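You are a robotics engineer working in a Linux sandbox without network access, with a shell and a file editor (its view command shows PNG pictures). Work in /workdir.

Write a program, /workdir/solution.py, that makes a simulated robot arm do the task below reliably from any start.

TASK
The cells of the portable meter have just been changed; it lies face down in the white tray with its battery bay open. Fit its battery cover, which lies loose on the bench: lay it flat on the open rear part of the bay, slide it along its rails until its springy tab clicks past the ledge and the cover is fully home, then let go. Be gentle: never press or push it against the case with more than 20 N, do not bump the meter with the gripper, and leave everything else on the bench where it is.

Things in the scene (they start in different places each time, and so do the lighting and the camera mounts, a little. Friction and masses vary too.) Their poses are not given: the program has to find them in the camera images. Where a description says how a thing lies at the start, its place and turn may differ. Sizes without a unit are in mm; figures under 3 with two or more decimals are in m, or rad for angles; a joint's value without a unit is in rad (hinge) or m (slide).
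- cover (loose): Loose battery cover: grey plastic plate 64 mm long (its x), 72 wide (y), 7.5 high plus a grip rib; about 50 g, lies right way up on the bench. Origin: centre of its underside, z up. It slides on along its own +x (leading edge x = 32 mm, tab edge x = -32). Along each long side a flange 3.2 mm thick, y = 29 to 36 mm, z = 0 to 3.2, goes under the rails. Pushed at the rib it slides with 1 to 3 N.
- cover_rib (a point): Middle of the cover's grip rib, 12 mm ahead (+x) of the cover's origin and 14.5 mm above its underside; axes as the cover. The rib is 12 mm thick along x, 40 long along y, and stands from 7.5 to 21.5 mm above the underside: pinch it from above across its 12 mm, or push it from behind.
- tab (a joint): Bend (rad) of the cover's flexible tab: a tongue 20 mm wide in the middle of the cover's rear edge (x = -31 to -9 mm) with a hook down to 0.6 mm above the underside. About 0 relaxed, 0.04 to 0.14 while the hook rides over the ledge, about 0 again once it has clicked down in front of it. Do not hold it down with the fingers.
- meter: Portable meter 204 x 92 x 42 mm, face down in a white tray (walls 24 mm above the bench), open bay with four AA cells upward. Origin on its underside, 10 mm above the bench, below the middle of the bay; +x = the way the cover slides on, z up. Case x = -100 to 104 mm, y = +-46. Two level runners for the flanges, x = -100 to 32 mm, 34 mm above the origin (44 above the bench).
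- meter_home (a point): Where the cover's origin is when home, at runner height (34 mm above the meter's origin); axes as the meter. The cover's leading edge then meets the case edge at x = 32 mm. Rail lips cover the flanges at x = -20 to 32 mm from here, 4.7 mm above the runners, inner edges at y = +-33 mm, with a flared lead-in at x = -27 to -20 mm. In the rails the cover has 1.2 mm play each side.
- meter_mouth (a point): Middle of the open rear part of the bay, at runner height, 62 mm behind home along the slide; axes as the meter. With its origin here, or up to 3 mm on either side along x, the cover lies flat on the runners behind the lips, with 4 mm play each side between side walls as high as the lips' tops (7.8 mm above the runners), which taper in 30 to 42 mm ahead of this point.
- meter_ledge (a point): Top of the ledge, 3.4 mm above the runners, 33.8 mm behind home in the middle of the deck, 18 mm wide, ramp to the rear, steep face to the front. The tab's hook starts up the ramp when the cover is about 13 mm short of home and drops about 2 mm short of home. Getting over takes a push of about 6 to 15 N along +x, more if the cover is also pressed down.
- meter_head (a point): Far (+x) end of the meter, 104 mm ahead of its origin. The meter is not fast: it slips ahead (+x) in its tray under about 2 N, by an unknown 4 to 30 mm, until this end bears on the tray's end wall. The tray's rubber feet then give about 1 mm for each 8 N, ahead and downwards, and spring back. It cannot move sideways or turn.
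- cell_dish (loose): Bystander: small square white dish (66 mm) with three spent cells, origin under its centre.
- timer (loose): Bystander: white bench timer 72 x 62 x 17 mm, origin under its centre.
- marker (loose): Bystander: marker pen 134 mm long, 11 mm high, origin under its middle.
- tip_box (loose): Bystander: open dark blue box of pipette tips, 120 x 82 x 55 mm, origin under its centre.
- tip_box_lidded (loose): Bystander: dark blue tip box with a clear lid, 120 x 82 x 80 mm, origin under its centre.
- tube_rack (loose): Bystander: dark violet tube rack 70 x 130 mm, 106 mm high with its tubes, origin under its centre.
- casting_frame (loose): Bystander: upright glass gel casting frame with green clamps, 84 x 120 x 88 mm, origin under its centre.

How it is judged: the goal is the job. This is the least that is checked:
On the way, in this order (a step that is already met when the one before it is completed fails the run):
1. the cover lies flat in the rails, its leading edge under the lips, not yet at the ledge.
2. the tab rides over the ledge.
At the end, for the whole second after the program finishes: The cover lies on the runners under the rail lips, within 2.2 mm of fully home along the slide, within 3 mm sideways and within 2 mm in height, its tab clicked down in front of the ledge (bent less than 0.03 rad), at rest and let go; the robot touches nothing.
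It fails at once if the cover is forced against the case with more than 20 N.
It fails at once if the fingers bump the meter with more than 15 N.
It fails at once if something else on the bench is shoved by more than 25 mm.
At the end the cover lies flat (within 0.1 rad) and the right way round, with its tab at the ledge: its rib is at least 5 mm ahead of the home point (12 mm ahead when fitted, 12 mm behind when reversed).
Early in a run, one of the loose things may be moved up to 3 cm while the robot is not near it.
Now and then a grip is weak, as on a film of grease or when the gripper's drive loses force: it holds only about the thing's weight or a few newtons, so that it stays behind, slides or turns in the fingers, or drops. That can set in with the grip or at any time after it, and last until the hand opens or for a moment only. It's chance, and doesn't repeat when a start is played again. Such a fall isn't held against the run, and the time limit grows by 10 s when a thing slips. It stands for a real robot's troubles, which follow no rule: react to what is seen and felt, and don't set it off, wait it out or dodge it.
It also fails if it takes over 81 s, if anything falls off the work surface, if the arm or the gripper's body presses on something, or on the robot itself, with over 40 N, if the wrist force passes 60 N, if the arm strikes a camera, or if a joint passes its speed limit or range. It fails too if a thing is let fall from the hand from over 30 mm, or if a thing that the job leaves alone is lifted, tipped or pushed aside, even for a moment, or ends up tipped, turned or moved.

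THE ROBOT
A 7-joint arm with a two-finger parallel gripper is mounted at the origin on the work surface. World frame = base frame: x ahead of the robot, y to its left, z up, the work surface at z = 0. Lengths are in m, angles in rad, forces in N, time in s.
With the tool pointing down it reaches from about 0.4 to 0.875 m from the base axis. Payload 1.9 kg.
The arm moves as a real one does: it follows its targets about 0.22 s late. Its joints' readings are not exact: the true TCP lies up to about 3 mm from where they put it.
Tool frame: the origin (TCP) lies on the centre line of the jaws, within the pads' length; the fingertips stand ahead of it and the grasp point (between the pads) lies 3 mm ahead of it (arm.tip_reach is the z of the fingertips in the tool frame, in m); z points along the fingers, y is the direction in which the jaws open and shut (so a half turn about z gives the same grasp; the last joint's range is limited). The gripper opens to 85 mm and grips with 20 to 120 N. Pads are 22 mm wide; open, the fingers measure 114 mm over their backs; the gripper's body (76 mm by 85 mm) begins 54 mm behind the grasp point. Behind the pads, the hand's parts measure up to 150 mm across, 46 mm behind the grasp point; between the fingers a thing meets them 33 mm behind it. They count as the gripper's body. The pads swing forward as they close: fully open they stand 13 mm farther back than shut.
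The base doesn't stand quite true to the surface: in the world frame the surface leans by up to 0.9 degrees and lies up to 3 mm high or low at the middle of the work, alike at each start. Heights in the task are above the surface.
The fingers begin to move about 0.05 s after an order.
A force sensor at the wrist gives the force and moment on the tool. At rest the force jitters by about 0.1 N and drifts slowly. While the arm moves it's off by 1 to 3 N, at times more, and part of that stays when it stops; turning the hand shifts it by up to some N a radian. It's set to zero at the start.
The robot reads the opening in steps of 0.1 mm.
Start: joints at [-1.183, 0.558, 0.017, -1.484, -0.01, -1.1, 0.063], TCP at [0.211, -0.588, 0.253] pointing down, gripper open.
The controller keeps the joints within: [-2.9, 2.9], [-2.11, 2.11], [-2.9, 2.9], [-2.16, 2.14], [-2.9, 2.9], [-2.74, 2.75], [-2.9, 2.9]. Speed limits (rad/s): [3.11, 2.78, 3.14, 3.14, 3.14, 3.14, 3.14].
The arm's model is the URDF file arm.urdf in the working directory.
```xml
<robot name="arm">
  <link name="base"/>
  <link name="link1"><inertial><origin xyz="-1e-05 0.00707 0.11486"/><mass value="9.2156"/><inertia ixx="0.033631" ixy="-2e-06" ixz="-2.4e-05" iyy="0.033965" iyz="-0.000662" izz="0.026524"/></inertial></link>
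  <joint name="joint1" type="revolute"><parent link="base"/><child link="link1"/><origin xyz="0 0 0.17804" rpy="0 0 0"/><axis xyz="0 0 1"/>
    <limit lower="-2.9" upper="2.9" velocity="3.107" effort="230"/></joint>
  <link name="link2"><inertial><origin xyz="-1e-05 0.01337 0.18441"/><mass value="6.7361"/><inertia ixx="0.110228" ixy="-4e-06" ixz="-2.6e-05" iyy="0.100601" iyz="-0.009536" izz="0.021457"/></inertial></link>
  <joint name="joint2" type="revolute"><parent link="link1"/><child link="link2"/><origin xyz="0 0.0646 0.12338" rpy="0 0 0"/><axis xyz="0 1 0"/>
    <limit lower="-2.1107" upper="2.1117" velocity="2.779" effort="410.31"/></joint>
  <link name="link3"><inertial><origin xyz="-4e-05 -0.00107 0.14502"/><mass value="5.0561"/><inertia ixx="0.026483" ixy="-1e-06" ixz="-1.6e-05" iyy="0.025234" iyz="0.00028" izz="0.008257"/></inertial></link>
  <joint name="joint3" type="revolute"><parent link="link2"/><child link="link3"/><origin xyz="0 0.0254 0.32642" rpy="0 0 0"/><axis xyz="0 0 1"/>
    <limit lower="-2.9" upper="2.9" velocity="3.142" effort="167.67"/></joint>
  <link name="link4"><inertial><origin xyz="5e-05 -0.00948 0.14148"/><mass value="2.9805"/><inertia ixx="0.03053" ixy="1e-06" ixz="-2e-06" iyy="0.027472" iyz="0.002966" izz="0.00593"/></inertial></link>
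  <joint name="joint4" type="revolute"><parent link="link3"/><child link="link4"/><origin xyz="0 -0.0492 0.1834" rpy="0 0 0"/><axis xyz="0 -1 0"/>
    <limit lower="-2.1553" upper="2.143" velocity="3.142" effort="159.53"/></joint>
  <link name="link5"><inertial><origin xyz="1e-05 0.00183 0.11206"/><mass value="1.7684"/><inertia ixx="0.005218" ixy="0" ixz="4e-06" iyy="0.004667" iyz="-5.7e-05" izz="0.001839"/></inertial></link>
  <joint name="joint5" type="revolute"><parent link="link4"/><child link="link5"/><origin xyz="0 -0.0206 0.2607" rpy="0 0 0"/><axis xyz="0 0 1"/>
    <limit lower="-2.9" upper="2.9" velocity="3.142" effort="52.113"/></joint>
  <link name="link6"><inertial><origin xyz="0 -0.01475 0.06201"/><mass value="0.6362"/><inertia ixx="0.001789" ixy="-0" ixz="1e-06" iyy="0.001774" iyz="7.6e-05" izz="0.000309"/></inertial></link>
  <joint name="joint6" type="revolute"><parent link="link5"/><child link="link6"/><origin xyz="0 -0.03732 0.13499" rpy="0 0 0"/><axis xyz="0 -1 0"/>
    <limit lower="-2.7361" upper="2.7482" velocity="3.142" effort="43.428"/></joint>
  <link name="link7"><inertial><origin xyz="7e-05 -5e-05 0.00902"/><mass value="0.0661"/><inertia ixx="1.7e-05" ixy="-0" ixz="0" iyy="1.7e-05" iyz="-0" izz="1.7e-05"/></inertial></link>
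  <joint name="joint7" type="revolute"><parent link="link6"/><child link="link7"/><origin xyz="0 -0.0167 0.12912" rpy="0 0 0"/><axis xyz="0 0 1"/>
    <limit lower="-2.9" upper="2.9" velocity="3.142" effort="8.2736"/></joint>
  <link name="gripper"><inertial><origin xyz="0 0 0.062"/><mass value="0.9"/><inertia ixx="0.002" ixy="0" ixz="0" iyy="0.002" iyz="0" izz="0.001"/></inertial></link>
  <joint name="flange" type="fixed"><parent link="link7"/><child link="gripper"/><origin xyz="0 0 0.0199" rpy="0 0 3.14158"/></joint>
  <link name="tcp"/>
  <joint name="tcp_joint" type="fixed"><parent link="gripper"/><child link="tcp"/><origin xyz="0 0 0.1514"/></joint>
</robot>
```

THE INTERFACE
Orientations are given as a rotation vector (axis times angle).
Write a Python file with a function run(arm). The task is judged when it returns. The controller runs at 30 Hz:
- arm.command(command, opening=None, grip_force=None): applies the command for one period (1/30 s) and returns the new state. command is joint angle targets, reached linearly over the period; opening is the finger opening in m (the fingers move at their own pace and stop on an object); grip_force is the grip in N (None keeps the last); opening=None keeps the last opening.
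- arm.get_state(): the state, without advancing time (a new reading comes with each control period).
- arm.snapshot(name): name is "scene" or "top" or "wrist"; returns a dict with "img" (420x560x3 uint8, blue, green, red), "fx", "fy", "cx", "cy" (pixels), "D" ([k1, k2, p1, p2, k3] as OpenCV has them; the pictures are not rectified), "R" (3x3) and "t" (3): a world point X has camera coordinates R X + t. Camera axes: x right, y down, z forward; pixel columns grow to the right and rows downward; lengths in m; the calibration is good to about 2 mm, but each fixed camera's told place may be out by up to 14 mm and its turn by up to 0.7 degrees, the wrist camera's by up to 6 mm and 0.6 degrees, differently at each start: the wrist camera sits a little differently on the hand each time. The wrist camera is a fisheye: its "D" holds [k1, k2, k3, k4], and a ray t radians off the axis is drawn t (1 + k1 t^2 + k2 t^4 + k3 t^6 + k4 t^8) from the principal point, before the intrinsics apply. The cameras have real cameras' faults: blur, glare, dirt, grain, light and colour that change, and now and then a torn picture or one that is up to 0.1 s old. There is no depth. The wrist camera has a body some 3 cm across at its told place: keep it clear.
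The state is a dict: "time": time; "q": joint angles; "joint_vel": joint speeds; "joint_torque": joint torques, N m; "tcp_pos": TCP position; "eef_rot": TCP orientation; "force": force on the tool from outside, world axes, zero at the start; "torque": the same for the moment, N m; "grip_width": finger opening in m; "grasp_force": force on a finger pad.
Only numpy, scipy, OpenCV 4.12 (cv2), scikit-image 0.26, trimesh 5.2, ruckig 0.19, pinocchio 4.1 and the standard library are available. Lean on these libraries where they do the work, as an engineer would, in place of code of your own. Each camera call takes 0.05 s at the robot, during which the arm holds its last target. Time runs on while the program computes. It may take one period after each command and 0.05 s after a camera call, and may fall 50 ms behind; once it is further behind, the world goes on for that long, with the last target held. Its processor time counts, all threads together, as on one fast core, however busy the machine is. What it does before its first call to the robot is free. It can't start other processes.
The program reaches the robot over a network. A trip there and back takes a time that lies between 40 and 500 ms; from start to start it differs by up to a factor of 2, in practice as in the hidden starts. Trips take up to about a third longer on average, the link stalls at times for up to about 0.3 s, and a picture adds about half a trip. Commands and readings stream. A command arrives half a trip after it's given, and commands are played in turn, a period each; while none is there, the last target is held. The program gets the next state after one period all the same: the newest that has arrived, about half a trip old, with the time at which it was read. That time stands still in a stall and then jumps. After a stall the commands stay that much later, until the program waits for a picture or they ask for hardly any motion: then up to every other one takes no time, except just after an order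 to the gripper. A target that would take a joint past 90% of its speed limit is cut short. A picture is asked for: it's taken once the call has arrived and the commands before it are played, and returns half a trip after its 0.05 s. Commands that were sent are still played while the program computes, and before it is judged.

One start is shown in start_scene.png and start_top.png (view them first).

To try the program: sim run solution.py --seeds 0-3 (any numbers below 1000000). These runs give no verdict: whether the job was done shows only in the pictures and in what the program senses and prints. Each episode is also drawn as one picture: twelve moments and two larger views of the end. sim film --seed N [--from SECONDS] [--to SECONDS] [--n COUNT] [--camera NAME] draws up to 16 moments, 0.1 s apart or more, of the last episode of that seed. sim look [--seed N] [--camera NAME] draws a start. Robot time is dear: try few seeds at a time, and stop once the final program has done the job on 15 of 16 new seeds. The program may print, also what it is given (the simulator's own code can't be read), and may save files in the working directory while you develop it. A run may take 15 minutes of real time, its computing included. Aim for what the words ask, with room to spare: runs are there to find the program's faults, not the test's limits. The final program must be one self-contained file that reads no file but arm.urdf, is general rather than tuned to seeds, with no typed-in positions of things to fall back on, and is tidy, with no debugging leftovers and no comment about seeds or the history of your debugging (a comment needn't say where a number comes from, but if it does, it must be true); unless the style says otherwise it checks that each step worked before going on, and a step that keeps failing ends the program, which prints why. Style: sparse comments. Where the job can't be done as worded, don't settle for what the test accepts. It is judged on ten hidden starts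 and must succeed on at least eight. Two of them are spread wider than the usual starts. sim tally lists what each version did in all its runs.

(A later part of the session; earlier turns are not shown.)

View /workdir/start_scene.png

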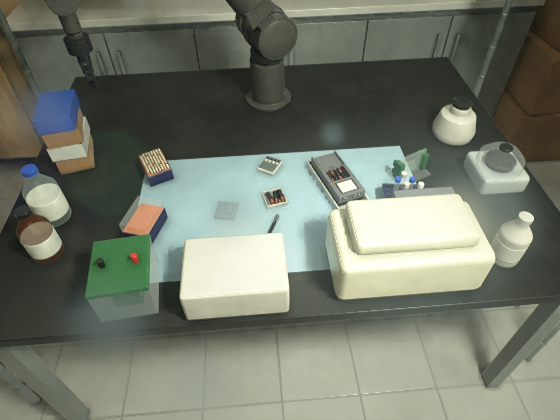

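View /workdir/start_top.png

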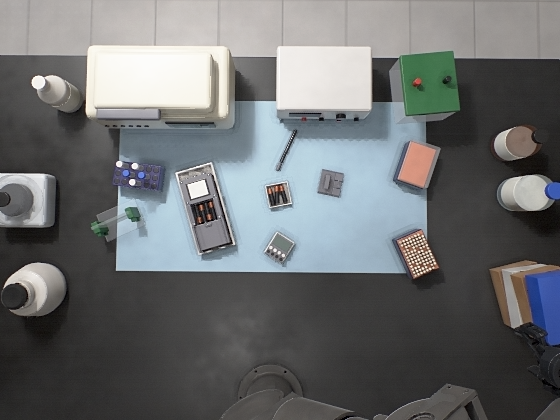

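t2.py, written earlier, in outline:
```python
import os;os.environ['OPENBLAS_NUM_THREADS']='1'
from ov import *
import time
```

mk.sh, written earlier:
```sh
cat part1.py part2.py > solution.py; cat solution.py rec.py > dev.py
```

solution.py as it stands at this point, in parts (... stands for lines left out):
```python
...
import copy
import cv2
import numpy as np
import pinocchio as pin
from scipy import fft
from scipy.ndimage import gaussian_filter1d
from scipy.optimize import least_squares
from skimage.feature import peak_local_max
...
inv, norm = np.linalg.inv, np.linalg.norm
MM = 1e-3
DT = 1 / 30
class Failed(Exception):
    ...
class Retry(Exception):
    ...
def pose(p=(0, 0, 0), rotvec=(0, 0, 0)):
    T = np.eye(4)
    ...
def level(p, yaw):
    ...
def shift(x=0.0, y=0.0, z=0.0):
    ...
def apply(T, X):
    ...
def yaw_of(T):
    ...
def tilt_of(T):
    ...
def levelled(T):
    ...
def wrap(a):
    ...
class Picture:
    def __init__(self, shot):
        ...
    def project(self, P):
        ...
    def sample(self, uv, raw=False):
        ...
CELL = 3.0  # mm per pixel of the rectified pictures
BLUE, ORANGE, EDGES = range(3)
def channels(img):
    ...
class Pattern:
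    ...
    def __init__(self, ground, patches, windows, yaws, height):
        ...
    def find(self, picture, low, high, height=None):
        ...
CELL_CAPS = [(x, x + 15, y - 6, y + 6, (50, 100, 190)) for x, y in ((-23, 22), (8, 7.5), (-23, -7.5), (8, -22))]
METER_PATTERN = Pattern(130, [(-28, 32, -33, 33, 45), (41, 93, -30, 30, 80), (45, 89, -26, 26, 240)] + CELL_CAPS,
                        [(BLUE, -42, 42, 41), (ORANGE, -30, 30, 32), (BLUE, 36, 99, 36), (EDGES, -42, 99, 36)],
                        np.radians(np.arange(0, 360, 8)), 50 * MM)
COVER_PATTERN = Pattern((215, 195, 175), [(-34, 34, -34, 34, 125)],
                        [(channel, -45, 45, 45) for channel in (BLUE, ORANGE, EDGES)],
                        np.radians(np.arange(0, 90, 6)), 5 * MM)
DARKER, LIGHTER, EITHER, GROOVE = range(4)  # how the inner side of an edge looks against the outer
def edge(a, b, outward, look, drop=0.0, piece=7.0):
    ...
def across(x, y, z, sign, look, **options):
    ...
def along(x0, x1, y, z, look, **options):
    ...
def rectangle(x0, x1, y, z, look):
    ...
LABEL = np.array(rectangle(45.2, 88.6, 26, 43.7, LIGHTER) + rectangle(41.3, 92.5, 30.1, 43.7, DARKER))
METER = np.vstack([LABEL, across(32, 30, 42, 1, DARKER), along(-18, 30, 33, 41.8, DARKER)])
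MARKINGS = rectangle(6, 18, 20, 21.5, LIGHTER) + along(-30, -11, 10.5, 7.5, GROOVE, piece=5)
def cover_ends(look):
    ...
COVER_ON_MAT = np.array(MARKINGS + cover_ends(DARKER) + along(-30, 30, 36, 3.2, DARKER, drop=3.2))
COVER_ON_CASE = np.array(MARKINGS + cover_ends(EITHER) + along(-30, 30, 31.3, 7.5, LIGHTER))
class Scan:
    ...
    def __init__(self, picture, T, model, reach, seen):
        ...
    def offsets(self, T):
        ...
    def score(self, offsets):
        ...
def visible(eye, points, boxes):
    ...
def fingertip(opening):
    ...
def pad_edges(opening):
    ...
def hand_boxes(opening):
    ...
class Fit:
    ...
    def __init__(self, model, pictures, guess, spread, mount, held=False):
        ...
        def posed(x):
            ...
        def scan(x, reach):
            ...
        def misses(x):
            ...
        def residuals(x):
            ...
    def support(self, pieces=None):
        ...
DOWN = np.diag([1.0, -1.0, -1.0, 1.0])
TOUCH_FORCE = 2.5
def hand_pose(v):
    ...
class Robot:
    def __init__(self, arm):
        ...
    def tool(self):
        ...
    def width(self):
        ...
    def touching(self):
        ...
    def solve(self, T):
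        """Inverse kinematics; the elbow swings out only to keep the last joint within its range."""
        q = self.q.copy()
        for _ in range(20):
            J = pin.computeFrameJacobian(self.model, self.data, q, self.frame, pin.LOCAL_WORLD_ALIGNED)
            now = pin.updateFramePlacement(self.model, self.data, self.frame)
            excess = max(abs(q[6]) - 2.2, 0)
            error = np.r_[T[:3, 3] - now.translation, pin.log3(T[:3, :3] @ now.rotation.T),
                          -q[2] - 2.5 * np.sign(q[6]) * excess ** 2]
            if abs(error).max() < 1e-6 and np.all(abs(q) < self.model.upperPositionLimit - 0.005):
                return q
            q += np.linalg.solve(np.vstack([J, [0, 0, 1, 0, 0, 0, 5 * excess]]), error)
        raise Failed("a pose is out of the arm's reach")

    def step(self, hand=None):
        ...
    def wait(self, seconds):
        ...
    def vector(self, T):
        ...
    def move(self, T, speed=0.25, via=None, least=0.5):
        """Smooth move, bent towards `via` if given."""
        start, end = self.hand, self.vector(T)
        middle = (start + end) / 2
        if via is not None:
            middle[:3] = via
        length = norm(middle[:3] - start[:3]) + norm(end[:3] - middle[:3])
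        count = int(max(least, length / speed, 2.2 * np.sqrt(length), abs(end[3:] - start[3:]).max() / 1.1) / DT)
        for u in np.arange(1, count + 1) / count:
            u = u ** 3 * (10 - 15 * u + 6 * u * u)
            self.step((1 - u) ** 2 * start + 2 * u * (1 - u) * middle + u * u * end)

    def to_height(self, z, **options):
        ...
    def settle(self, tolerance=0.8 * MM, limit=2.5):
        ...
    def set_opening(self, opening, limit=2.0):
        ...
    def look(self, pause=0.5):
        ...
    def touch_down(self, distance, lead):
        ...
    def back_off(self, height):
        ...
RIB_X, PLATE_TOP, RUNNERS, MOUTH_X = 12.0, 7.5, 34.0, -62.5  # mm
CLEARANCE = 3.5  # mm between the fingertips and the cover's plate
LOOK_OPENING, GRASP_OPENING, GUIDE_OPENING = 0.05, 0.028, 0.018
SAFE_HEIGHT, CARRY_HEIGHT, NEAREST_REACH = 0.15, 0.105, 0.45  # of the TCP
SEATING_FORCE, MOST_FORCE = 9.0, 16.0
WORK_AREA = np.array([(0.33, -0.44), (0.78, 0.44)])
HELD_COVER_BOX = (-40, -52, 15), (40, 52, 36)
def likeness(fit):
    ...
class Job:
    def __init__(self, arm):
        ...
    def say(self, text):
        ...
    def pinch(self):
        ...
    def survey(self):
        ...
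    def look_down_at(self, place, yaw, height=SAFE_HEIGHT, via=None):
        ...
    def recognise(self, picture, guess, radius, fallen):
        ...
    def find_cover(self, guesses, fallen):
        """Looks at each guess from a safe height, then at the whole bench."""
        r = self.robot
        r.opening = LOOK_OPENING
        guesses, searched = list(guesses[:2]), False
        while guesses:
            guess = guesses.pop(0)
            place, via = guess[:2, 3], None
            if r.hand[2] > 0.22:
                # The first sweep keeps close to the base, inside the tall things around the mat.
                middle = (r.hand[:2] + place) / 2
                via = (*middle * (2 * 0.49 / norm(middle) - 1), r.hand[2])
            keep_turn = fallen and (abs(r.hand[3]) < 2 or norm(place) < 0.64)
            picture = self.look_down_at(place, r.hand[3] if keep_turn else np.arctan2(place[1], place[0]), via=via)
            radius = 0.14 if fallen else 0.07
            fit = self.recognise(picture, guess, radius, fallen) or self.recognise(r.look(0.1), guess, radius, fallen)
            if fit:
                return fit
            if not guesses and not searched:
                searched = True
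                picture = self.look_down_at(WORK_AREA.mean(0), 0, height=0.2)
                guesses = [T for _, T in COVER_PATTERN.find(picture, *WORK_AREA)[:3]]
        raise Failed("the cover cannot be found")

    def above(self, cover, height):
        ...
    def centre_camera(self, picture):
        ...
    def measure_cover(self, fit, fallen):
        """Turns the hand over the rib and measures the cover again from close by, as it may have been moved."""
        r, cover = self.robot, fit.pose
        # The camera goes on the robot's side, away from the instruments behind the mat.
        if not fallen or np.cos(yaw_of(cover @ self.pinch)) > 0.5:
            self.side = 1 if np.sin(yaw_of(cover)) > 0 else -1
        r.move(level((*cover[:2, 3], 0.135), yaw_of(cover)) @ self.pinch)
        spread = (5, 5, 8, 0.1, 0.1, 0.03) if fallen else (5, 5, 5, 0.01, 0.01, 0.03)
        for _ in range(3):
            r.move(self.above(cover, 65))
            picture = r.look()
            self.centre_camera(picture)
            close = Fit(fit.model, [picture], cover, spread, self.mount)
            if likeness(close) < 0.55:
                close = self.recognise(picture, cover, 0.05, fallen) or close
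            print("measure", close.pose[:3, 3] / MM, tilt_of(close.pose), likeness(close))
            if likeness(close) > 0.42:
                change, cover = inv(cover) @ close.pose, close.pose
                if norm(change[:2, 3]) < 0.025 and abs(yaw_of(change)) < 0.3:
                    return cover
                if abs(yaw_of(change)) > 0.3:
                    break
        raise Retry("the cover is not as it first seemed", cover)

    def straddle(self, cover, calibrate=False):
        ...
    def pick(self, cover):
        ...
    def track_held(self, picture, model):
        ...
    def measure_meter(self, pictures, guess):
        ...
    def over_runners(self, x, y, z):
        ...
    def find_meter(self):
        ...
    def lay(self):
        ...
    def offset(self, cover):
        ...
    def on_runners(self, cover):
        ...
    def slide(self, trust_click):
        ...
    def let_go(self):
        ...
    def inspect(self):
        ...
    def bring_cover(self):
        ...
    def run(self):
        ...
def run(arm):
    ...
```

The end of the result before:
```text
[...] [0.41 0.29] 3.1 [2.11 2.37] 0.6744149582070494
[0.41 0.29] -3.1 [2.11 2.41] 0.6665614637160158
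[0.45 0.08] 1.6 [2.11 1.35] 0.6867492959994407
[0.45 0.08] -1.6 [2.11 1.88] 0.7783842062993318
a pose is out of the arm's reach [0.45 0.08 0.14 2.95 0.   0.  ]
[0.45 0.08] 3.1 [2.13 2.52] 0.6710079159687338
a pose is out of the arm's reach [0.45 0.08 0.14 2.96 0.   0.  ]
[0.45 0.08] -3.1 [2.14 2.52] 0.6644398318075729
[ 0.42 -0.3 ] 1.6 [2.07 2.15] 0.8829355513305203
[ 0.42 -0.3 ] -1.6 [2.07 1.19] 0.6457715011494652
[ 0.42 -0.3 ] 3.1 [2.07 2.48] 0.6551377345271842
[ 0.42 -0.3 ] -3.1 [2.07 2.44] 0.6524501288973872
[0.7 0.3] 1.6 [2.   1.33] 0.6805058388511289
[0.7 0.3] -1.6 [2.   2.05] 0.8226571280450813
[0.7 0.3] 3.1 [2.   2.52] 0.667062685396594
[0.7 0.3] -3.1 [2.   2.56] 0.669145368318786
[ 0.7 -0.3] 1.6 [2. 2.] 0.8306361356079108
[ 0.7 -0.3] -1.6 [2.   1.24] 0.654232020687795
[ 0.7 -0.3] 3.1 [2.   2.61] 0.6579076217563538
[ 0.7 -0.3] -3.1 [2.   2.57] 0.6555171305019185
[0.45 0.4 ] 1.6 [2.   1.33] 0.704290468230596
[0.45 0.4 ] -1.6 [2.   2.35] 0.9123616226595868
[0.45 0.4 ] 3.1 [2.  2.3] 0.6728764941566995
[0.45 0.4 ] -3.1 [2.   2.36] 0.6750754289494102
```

```bash
cd /workdir; python - <<'E'
s=open('part2.py').read()
def rep(a,b):
    global s
    assert a in s,a
    s=s.replace(a,b)
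rep('''            if abs(error).max() < 1e-6 and np.all(abs(q) < self.model.upperPositionLimit - 0.005):
                return q''','''            allowed = np.clip(q, self.model.lowerPositionLimit + 0.01, self.model.upperPositionLimit - 0.01)
            if abs(error).max() < 1e-6 and abs(q - allowed).max() < 0.06:
                return allowed''')
rep('''        count = int(max(least, length / speed, 2.2 * np.sqrt(length), abs(end[3:] - start[3:]).max() / 1.1) / DT)''','''        swing = np.arctan2(end[1], end[0]) - np.arctan2(start[1], start[0])
        turn = max(abs(end[3] - start[3] - swing), norm(end[3:] - start[3:]))
        count = int(max(least, length / speed, 2.2 * np.sqrt(length), turn / 1.15) / DT)''')
rep('''        # The camera goes on the robot's side, away from the instruments behind the mat.
        if not fallen or np.cos(yaw_of(cover @ self.pinch)) > 0.5:
            self.side = 1 if np.sin(yaw_of(cover)) > 0 else -1
''','''        # The grasp with the least turn, unless that puts the camera near the instruments behind the work area.
        self.side = 1 if np.sin(r.hand[3] - yaw_of(cover)) > 0 else -1
        if (cover @ self.pinch @ self.mount)[0, 3] > max(WORK_AREA[1, 0] - 0.06, cover[0, 3] + 0.01):
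            self.side *= -1
''')
rep("keep_turn = fallen and (abs(r.hand[3]) < 2 or norm(place) < 0.64)","keep_turn = fallen and abs(r.hand[3]) < 2")
open('part2.py','w').write(s)
E
sh mk.sh; sim run dev.py --seeds 3,6,11,16,27
```

```text
seed 3: stopped at 81.00 s: out of time (81.0 s, 1.27 s of it while the program computed)
  peaks (forces smoothed over 0.04 s; joint_speed as a share of its limit): {'wrist_N': 12.12, 'joint_speed': 0.67}
  printed:
    likeness [0.34 0.38 0.44]
    likeness [0.35 0.36 0.37]
    likeness [0.27 0.37 0.74]
    pads [ 1.29 -0.73 -1.98] 0.8508934359493301
    measure [667.13 165.17   5.  ] 0.0019653566841633737 0.6786188354218242
    touch -6.98802301144345
    held [  0.71 -11.43  32.63] [0.63 0.71 0.08] [ -0.86 -11.83  34.5 ]
    score 0.7835252732038498
    meter [ 543.56 -204.45    4.49] [2.77 0.96]
    held [  1.49 -11.32  33.06] [0.57 0.66 0.11] [  5.14 -11.42  35.63]
    meter [ 543.45 -204.62    5.25] [3.11 0.94]
    laid [-62.61  -0.14   6.17]
    rel [-61.73  -0.6    5.15] 0.6557227751430419
     30.4 s  the cover may not lie flat on the runners
    likeness [0.45 0.47 0.82]
    pads [1.08 0.29 1.54] 0.8955211574955109
    measure [ 481.47 -209.05   43.51] 0.03443295583628504 0.8187218347477153
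    touch 2.17370862684102
    held [  1.39 -11.79  32.62] [0.49 0.6  0.05] [  6.08 -12.13  34.14]
    score 0.7327676117420197
    meter [ 543.15 -204.35    5.01] [2.81 0.96]
    held [  1.32 -11.54  33.02] [0.52 0.64 0.06] [ -0.78 -11.64  36.49]
    meter [ 543.09 -204.55    5.46] [3.1  0.95]
    laid [-62.4   0.3   5.3]
    rel [-61.71  -0.18   4.44] 0.6849567434808688
     48.3 s  the cover may not lie flat on the runners
    likeness [0.42 0.45 0.84]
    pads [1.08 0.03 1.52] 0.8887152854310241
    measure [ 481.58 -208.67   43.97] 0.04699708611570765 0.8118050206662852
    touch 1.6042401190799471
    held [  1.39 -11.73  32.6 ] [0.5  0.55 0.05] [  0.02 -11.95  34.61]
    score 0.7314202785491943
    meter [ 543.26 -204.49    4.77] [2.87 0.97]
    held [  1.32 -11.5   32.94] [0.53 0.62 0.06] [ -0.6  -11.5   35.85]
    meter [ 543.21 -204.68    5.24] [3.19 0.95]
    laid [-61.6    0.7    5.43]
    rel [-61.29   0.03   4.34] 0.7146562594806848
     66.5 s  the cover may not lie flat on the runners
    likeness [0.43 0.46 0.84]
    pads [ 1.07 -0.04  1.59] 0.8949539529861616
    measure [ 481.67 -208.72   42.38] 0.010502628360158375 0.8542079426117226
    touch 3.298217757305752
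    held [  1.11 -11.69  32.46] [0.57 0.63 0.08] [ -0.36 -12.06  33.94]
    score 0.7306163758039474
    meter [ 543.33 -204.5     4.68] [2.9  0.97]
    held [  0.95 -11.43  32.81] [0.57 0.64 0.09] [  4.19 -11.42  35.2 ]
    meter [ 543.26 -204.68    5.23] [3.23 0.95]
    d/r2309.pkl
seed 6: ran (38.43 s, 0.78 s of it while the program computed)
  peaks (forces smoothed over 0.04 s; joint_speed as a share of its limit): {'wrist_N': 14.88, 'joint_speed': 0.66}
  printed:
    likeness [0.31 0.32 0.77]
    pads [-0.1   0.89 -4.13] 0.981006510228414
    likeness [0.28 0.34 0.78]
    measure [ 636.25 -238.      6.43] 0.004479074023812758 0.784620804835271
    touch -3.3957528185077357
    held [ 0.1  11.84 32.32] [0.79 0.81 0.04] [-0.05 11.85 31.55]
    score 0.645623467862606
    meter [597.43 205.75   6.96] [-4.68  0.88]
    held [ 1.06 11.93 32.54] [0.43 0.49 0.05] [ 0.5  12.01 32.16]
    meter [596.62 205.65   8.14] [-4.88  0.87]
    laid [-62.38  -0.29  -4.28]
    rel [-59.93   0.64  -3.43] 0.3800965378816041
     26.2 s  the cover lies on the runners
     33.6 s  pushed to 9.1 N, after a clear click
    0.0056775698668661695 9.065804407199247 [-9.07  4.53  4.11] 0.0 [0.07 0.   0.  ]
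    inspect [-1.18 -1.6  33.94] 0.8662649566175858 0.4490627905860611
     37.0 s  the cover is home
    d/r4420.pkl
seed 11: ran (39.55 s, 0.78 s of it while the program computed)
  peaks (forces smoothed over 0.04 s; joint_speed as a share of its limit): {'wrist_N': 16.46, 'joint_speed': 0.66}
  printed:
    likeness [0.27 0.3  0.85]
    pads [-0.04  1.92  5.03] 0.7099958489169993
    likeness [0.36 0.46 0.74]
    measure [594.18 234.11   1.78] 0.006214670354944586 0.7440932936960012
    pads [-2.8  -0.88 -0.6 ] 0.9747203491240638
    likeness [0.21 0.29 0.51]
    measure [591.66 236.    -4.94] 0.012452722688886588 0.527552976598419
    touch 2.3519744088966386
    held [ -0.24 -11.95  32.42] [0.72 0.75 0.06] [ -0.67 -12.14  32.3 ]
    score 0.648837685585022
    meter [ 546.2  -191.74   12.55] [-16.12   0.92]
    held [ -0.2  -11.86  32.71] [0.76 0.78 0.02] [ -0.57 -11.95  32.97]
    meter [ 546.48 -191.94   11.85] [-15.95   0.92]
    laid [-62.34   0.76  -0.48]
    rel [-62.9    0.29   0.3 ] 0.5490237751590393
     24.5 s  the cover lies on the runners
     34.7 s  pushed to 9.2 N, after a clear click
    0.02674454708549913 9.189428313974577 [-9.19  1.53  3.67] 0.0 [0.09 0.   0.  ]
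    inspect [-0.63 -0.03 34.13] 0.9358343452967149 0.7445030544527692
     38.0 s  the cover is home
    d/r478.pkl
seed 16: ran (38.91 s, 0.52 s of it while the program computed)
  peaks (forces smoothed over 0.04 s; joint_speed as a share of its limit): {'wrist_N': 24.83, 'joint_speed': 0.53}
  printed:
    likeness [0.28 0.29 0.86]
    pads [-1.69 -1.98 -2.69] 0.8327746231747628
    measure [402.76 306.13  -3.71] 0.006196768980384281 0.6524354916439075
    touch -0.6021794741573951
    held [  0.25 -12.01  32.24] [0.75 0.75 0.01] [  0.58 -11.92  31.63]
    score 0.7099676504731178
    meter [ 590.81 -197.66   12.21] [-5.3   0.98]
    held [  0.87 -12.11  32.01] [0.67 0.77 0.05] [  2.67 -12.25  28.56]
    meter [ 590.61 -197.6    13.09] [-5.09  0.94]
    laid [-62.3    0.15  -0.97]
    rel [-62.09   0.01  -0.86] 0.594290340897523
     25.0 s  the cover lies on the runners
     34.0 s  pushed to 9.1 N, after a clear click
    0.014296629944997835 9.134827965589485 [-9.13  0.35  3.43] 0.0 [0.08 0.   0.  ]
    inspect [-1.3   0.6  34.02] 0.9795498670744475 0.5428268165369585
     37.4 s  the cover is home
    d/r360.pkl
seed 27: stopped at 81.00 s: out of time (81.0 s, 1.29 s of it while the program computed)
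  peaks (forces smoothed over 0.04 s; joint_speed as a share of its limit): {'wrist_N': 13.03, 'joint_speed': 0.64}
  printed:
    likeness [0.42 0.44 0.44]
    likeness [0.43 0.45 0.51]
    likeness [0.3  0.33 0.79]
    pads [0.78 2.63 0.82] 0.9438627921960041
    measure [ 694.37 -115.04    4.71] 0.005617341091101298 0.5643334674765418
    touch -2.7848951854058805
    held [  0.01 -10.64  32.55] [0.55 0.62 0.07] [ -1.39 -11.2   34.84]
    score 0.6922645717859268
    meter [609.48 155.42   2.78] [-5.61  0.94]
    held [ -0.29 -10.85  32.93] [0.55 0.63 0.09] [ -1.95 -10.88  34.08]
    meter [609.84 154.99   2.01] [-5.37  0.85]
    laid [-62.43   0.53   5.02]
    rel [-62.87   0.8    5.7 ] 0.548963121480641
     28.3 s  the cover may not lie flat on the runners
    likeness [0.46 0.47 0.85]
    pads [1.61 0.05 2.57] 0.7925404316537414
    measure [549.23 160.77  39.23] 0.08157831196719219 0.5933547733109781
    touch 3.0351392634339334
    held [  0.35 -11.91  32.64] [0.49 0.63 0.1 ] [ -1.26 -11.95  33.81]
    score 0.6626873910427094
    meter [609.31 155.5    3.23] [-5.49  0.93]
    held [  0.45 -11.89  32.66] [0.44 0.65 0.1 ] [ -1.71 -11.57  35.46]
    meter [609.62 155.06   2.43] [-5.26  0.85]
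    laid [-62.92   0.43   5.47]
    rel [-61.9    0.34   4.5 ] 0.6929912019024423
     48.7 s  the cover may not lie flat on the runners
    likeness [0.48 0.56 0.82]
    pads [ 1.48 -0.03  2.54] 0.8598348308523133
    measure [549.1  160.31  38.29] 0.05819153195404731 0.6407182472111904
    touch 3.586880051174954
    held [  1.2  -11.83  32.64] [0.64 0.74 0.08] [ -1.05 -11.68  36.5 ]
    score 0.6682234853506088
    meter [609.36 155.54   3.27] [-5.59  0.93]
    held [  1.25 -11.38  33.03] [0.64 0.76 0.07] [ -0.49 -11.38  35.49]
    meter [609.63 155.13   2.48] [-5.36  0.85]
    laid [-62.54   0.1    6.37]
    rel [-62.48   0.79   6.79] 0.6431900239916728
     68.2 s  the cover may not lie flat on the runners
    likeness [0.44 0.46 0.94]
    pads [1.5  0.05 2.4 ] 0.8379910920163152
    measure [549.27 160.16  38.9 ] 0.07894720605856216 0.6296009627277488
    touch 3.3052596352273476
    d/r2792.pkl
seed 3 drawn, picture: /workdir/pics/film_15_3.png
seed 6 drawn, picture: /workdir/pics/film_15_6.png
seed 11 drawn, picture: /workdir/pics/film_15_11.png
seed 16 drawn, picture: /workdir/pics/film_15_16.png
seed 27 drawn, picture: /workdir/pics/film_15_27.png
5 run
```

```bash
cd /workdir; python - <<'E'
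from t2 import *
I=[]
for f,ks in (('d/r2309.pkl',(2,4,5)),('d/r2792.pkl',(2,4,5)),('d/r4420.pkl',(2,3,6))):
  P,H=pics_of(f);row=[]
  for k in ks:
    x=P[k].camera[:2,3];s,T=COVER_PATTERN.find(P[k],x-.09,x+.09)[0]
    g=max([Fit(COVER_ON_MAT,[P[k]],T@level((0,0,-.005),j*np.pi/2),(3,3,5,.01,.01,.04),H) for j in range(4)],key=likeness);print(s,g.pose[:3,3]*1e3,likeness(g))
    T=inv(P[k].camera)@g.pose;row.append(draw(P[k],[T],[COVER_ON_MAT],z=7,c=P[k].project(T[:3,3]).astype(int),h=(42,36)))
  I.append(np.hstack(row))
cv2.imwrite('m.png',np.vstack(I))
E
python plot.py d/r360.pkl 5-15 19-25.5 25-36; cp m.png m3.png; python - <<'E'
from t2 import *
I=[]
for f,ks in (('d/r2309.pkl',(2,4,5)),('d/r2792.pkl',(2,4,5)),('d/r4420.pkl',(2,3,6))):
  P,H=pics_of(f);row=[]
  for k in ks:
    x=P[k].camera[:2,3];s,T=COVER_PATTERN.find(P[k],x-.09,x+.09)[0]
    g=max([Fit(COVER_ON_MAT,[P[k]],T@level((0,0,-.005),j*np.pi/2),(3,3,5,.01,.01,.04),H) for j in range(4)],key=likeness)
    T=inv(P[k].camera)@g.pose;row.append(draw(P[k],[T],[COVER_ON_MAT],z=7,c=P[k].project(T[:3,3]).astype(int),h=(42,36)))
  I.append(np.hstack(row))
cv2.imwrite('m.png',np.vstack(I))
E
```

View /workdir/m.png

View /workdir/m3.png

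```text
0.7329976707696915 [566.65  20.68   1.11] 0.3860778639355012
0.5434990227222443 [666.44 165.6    4.58] 0.7407380093796131
0.4753163158893585 [667.58 164.34   4.05] 0.706291436973739
0.635881245136261 [570.27  28.8   -8.53] 0.4843243514737518
0.5571228116750717 [ 693.22 -118.92    4.43] 0.7944273590676649
0.5986191555857658 [580.17  28.5   -3.22] 0.39295483843851264
0.7868665307760239 [ 612.18 -235.35    6.31] 0.7666424767958713
0.6859328001737595 [ 636.32 -238.88    6.29] 0.7859728744801535
0.48167429119348526 [619.02 214.26   3.48] 0.536459442045258
```

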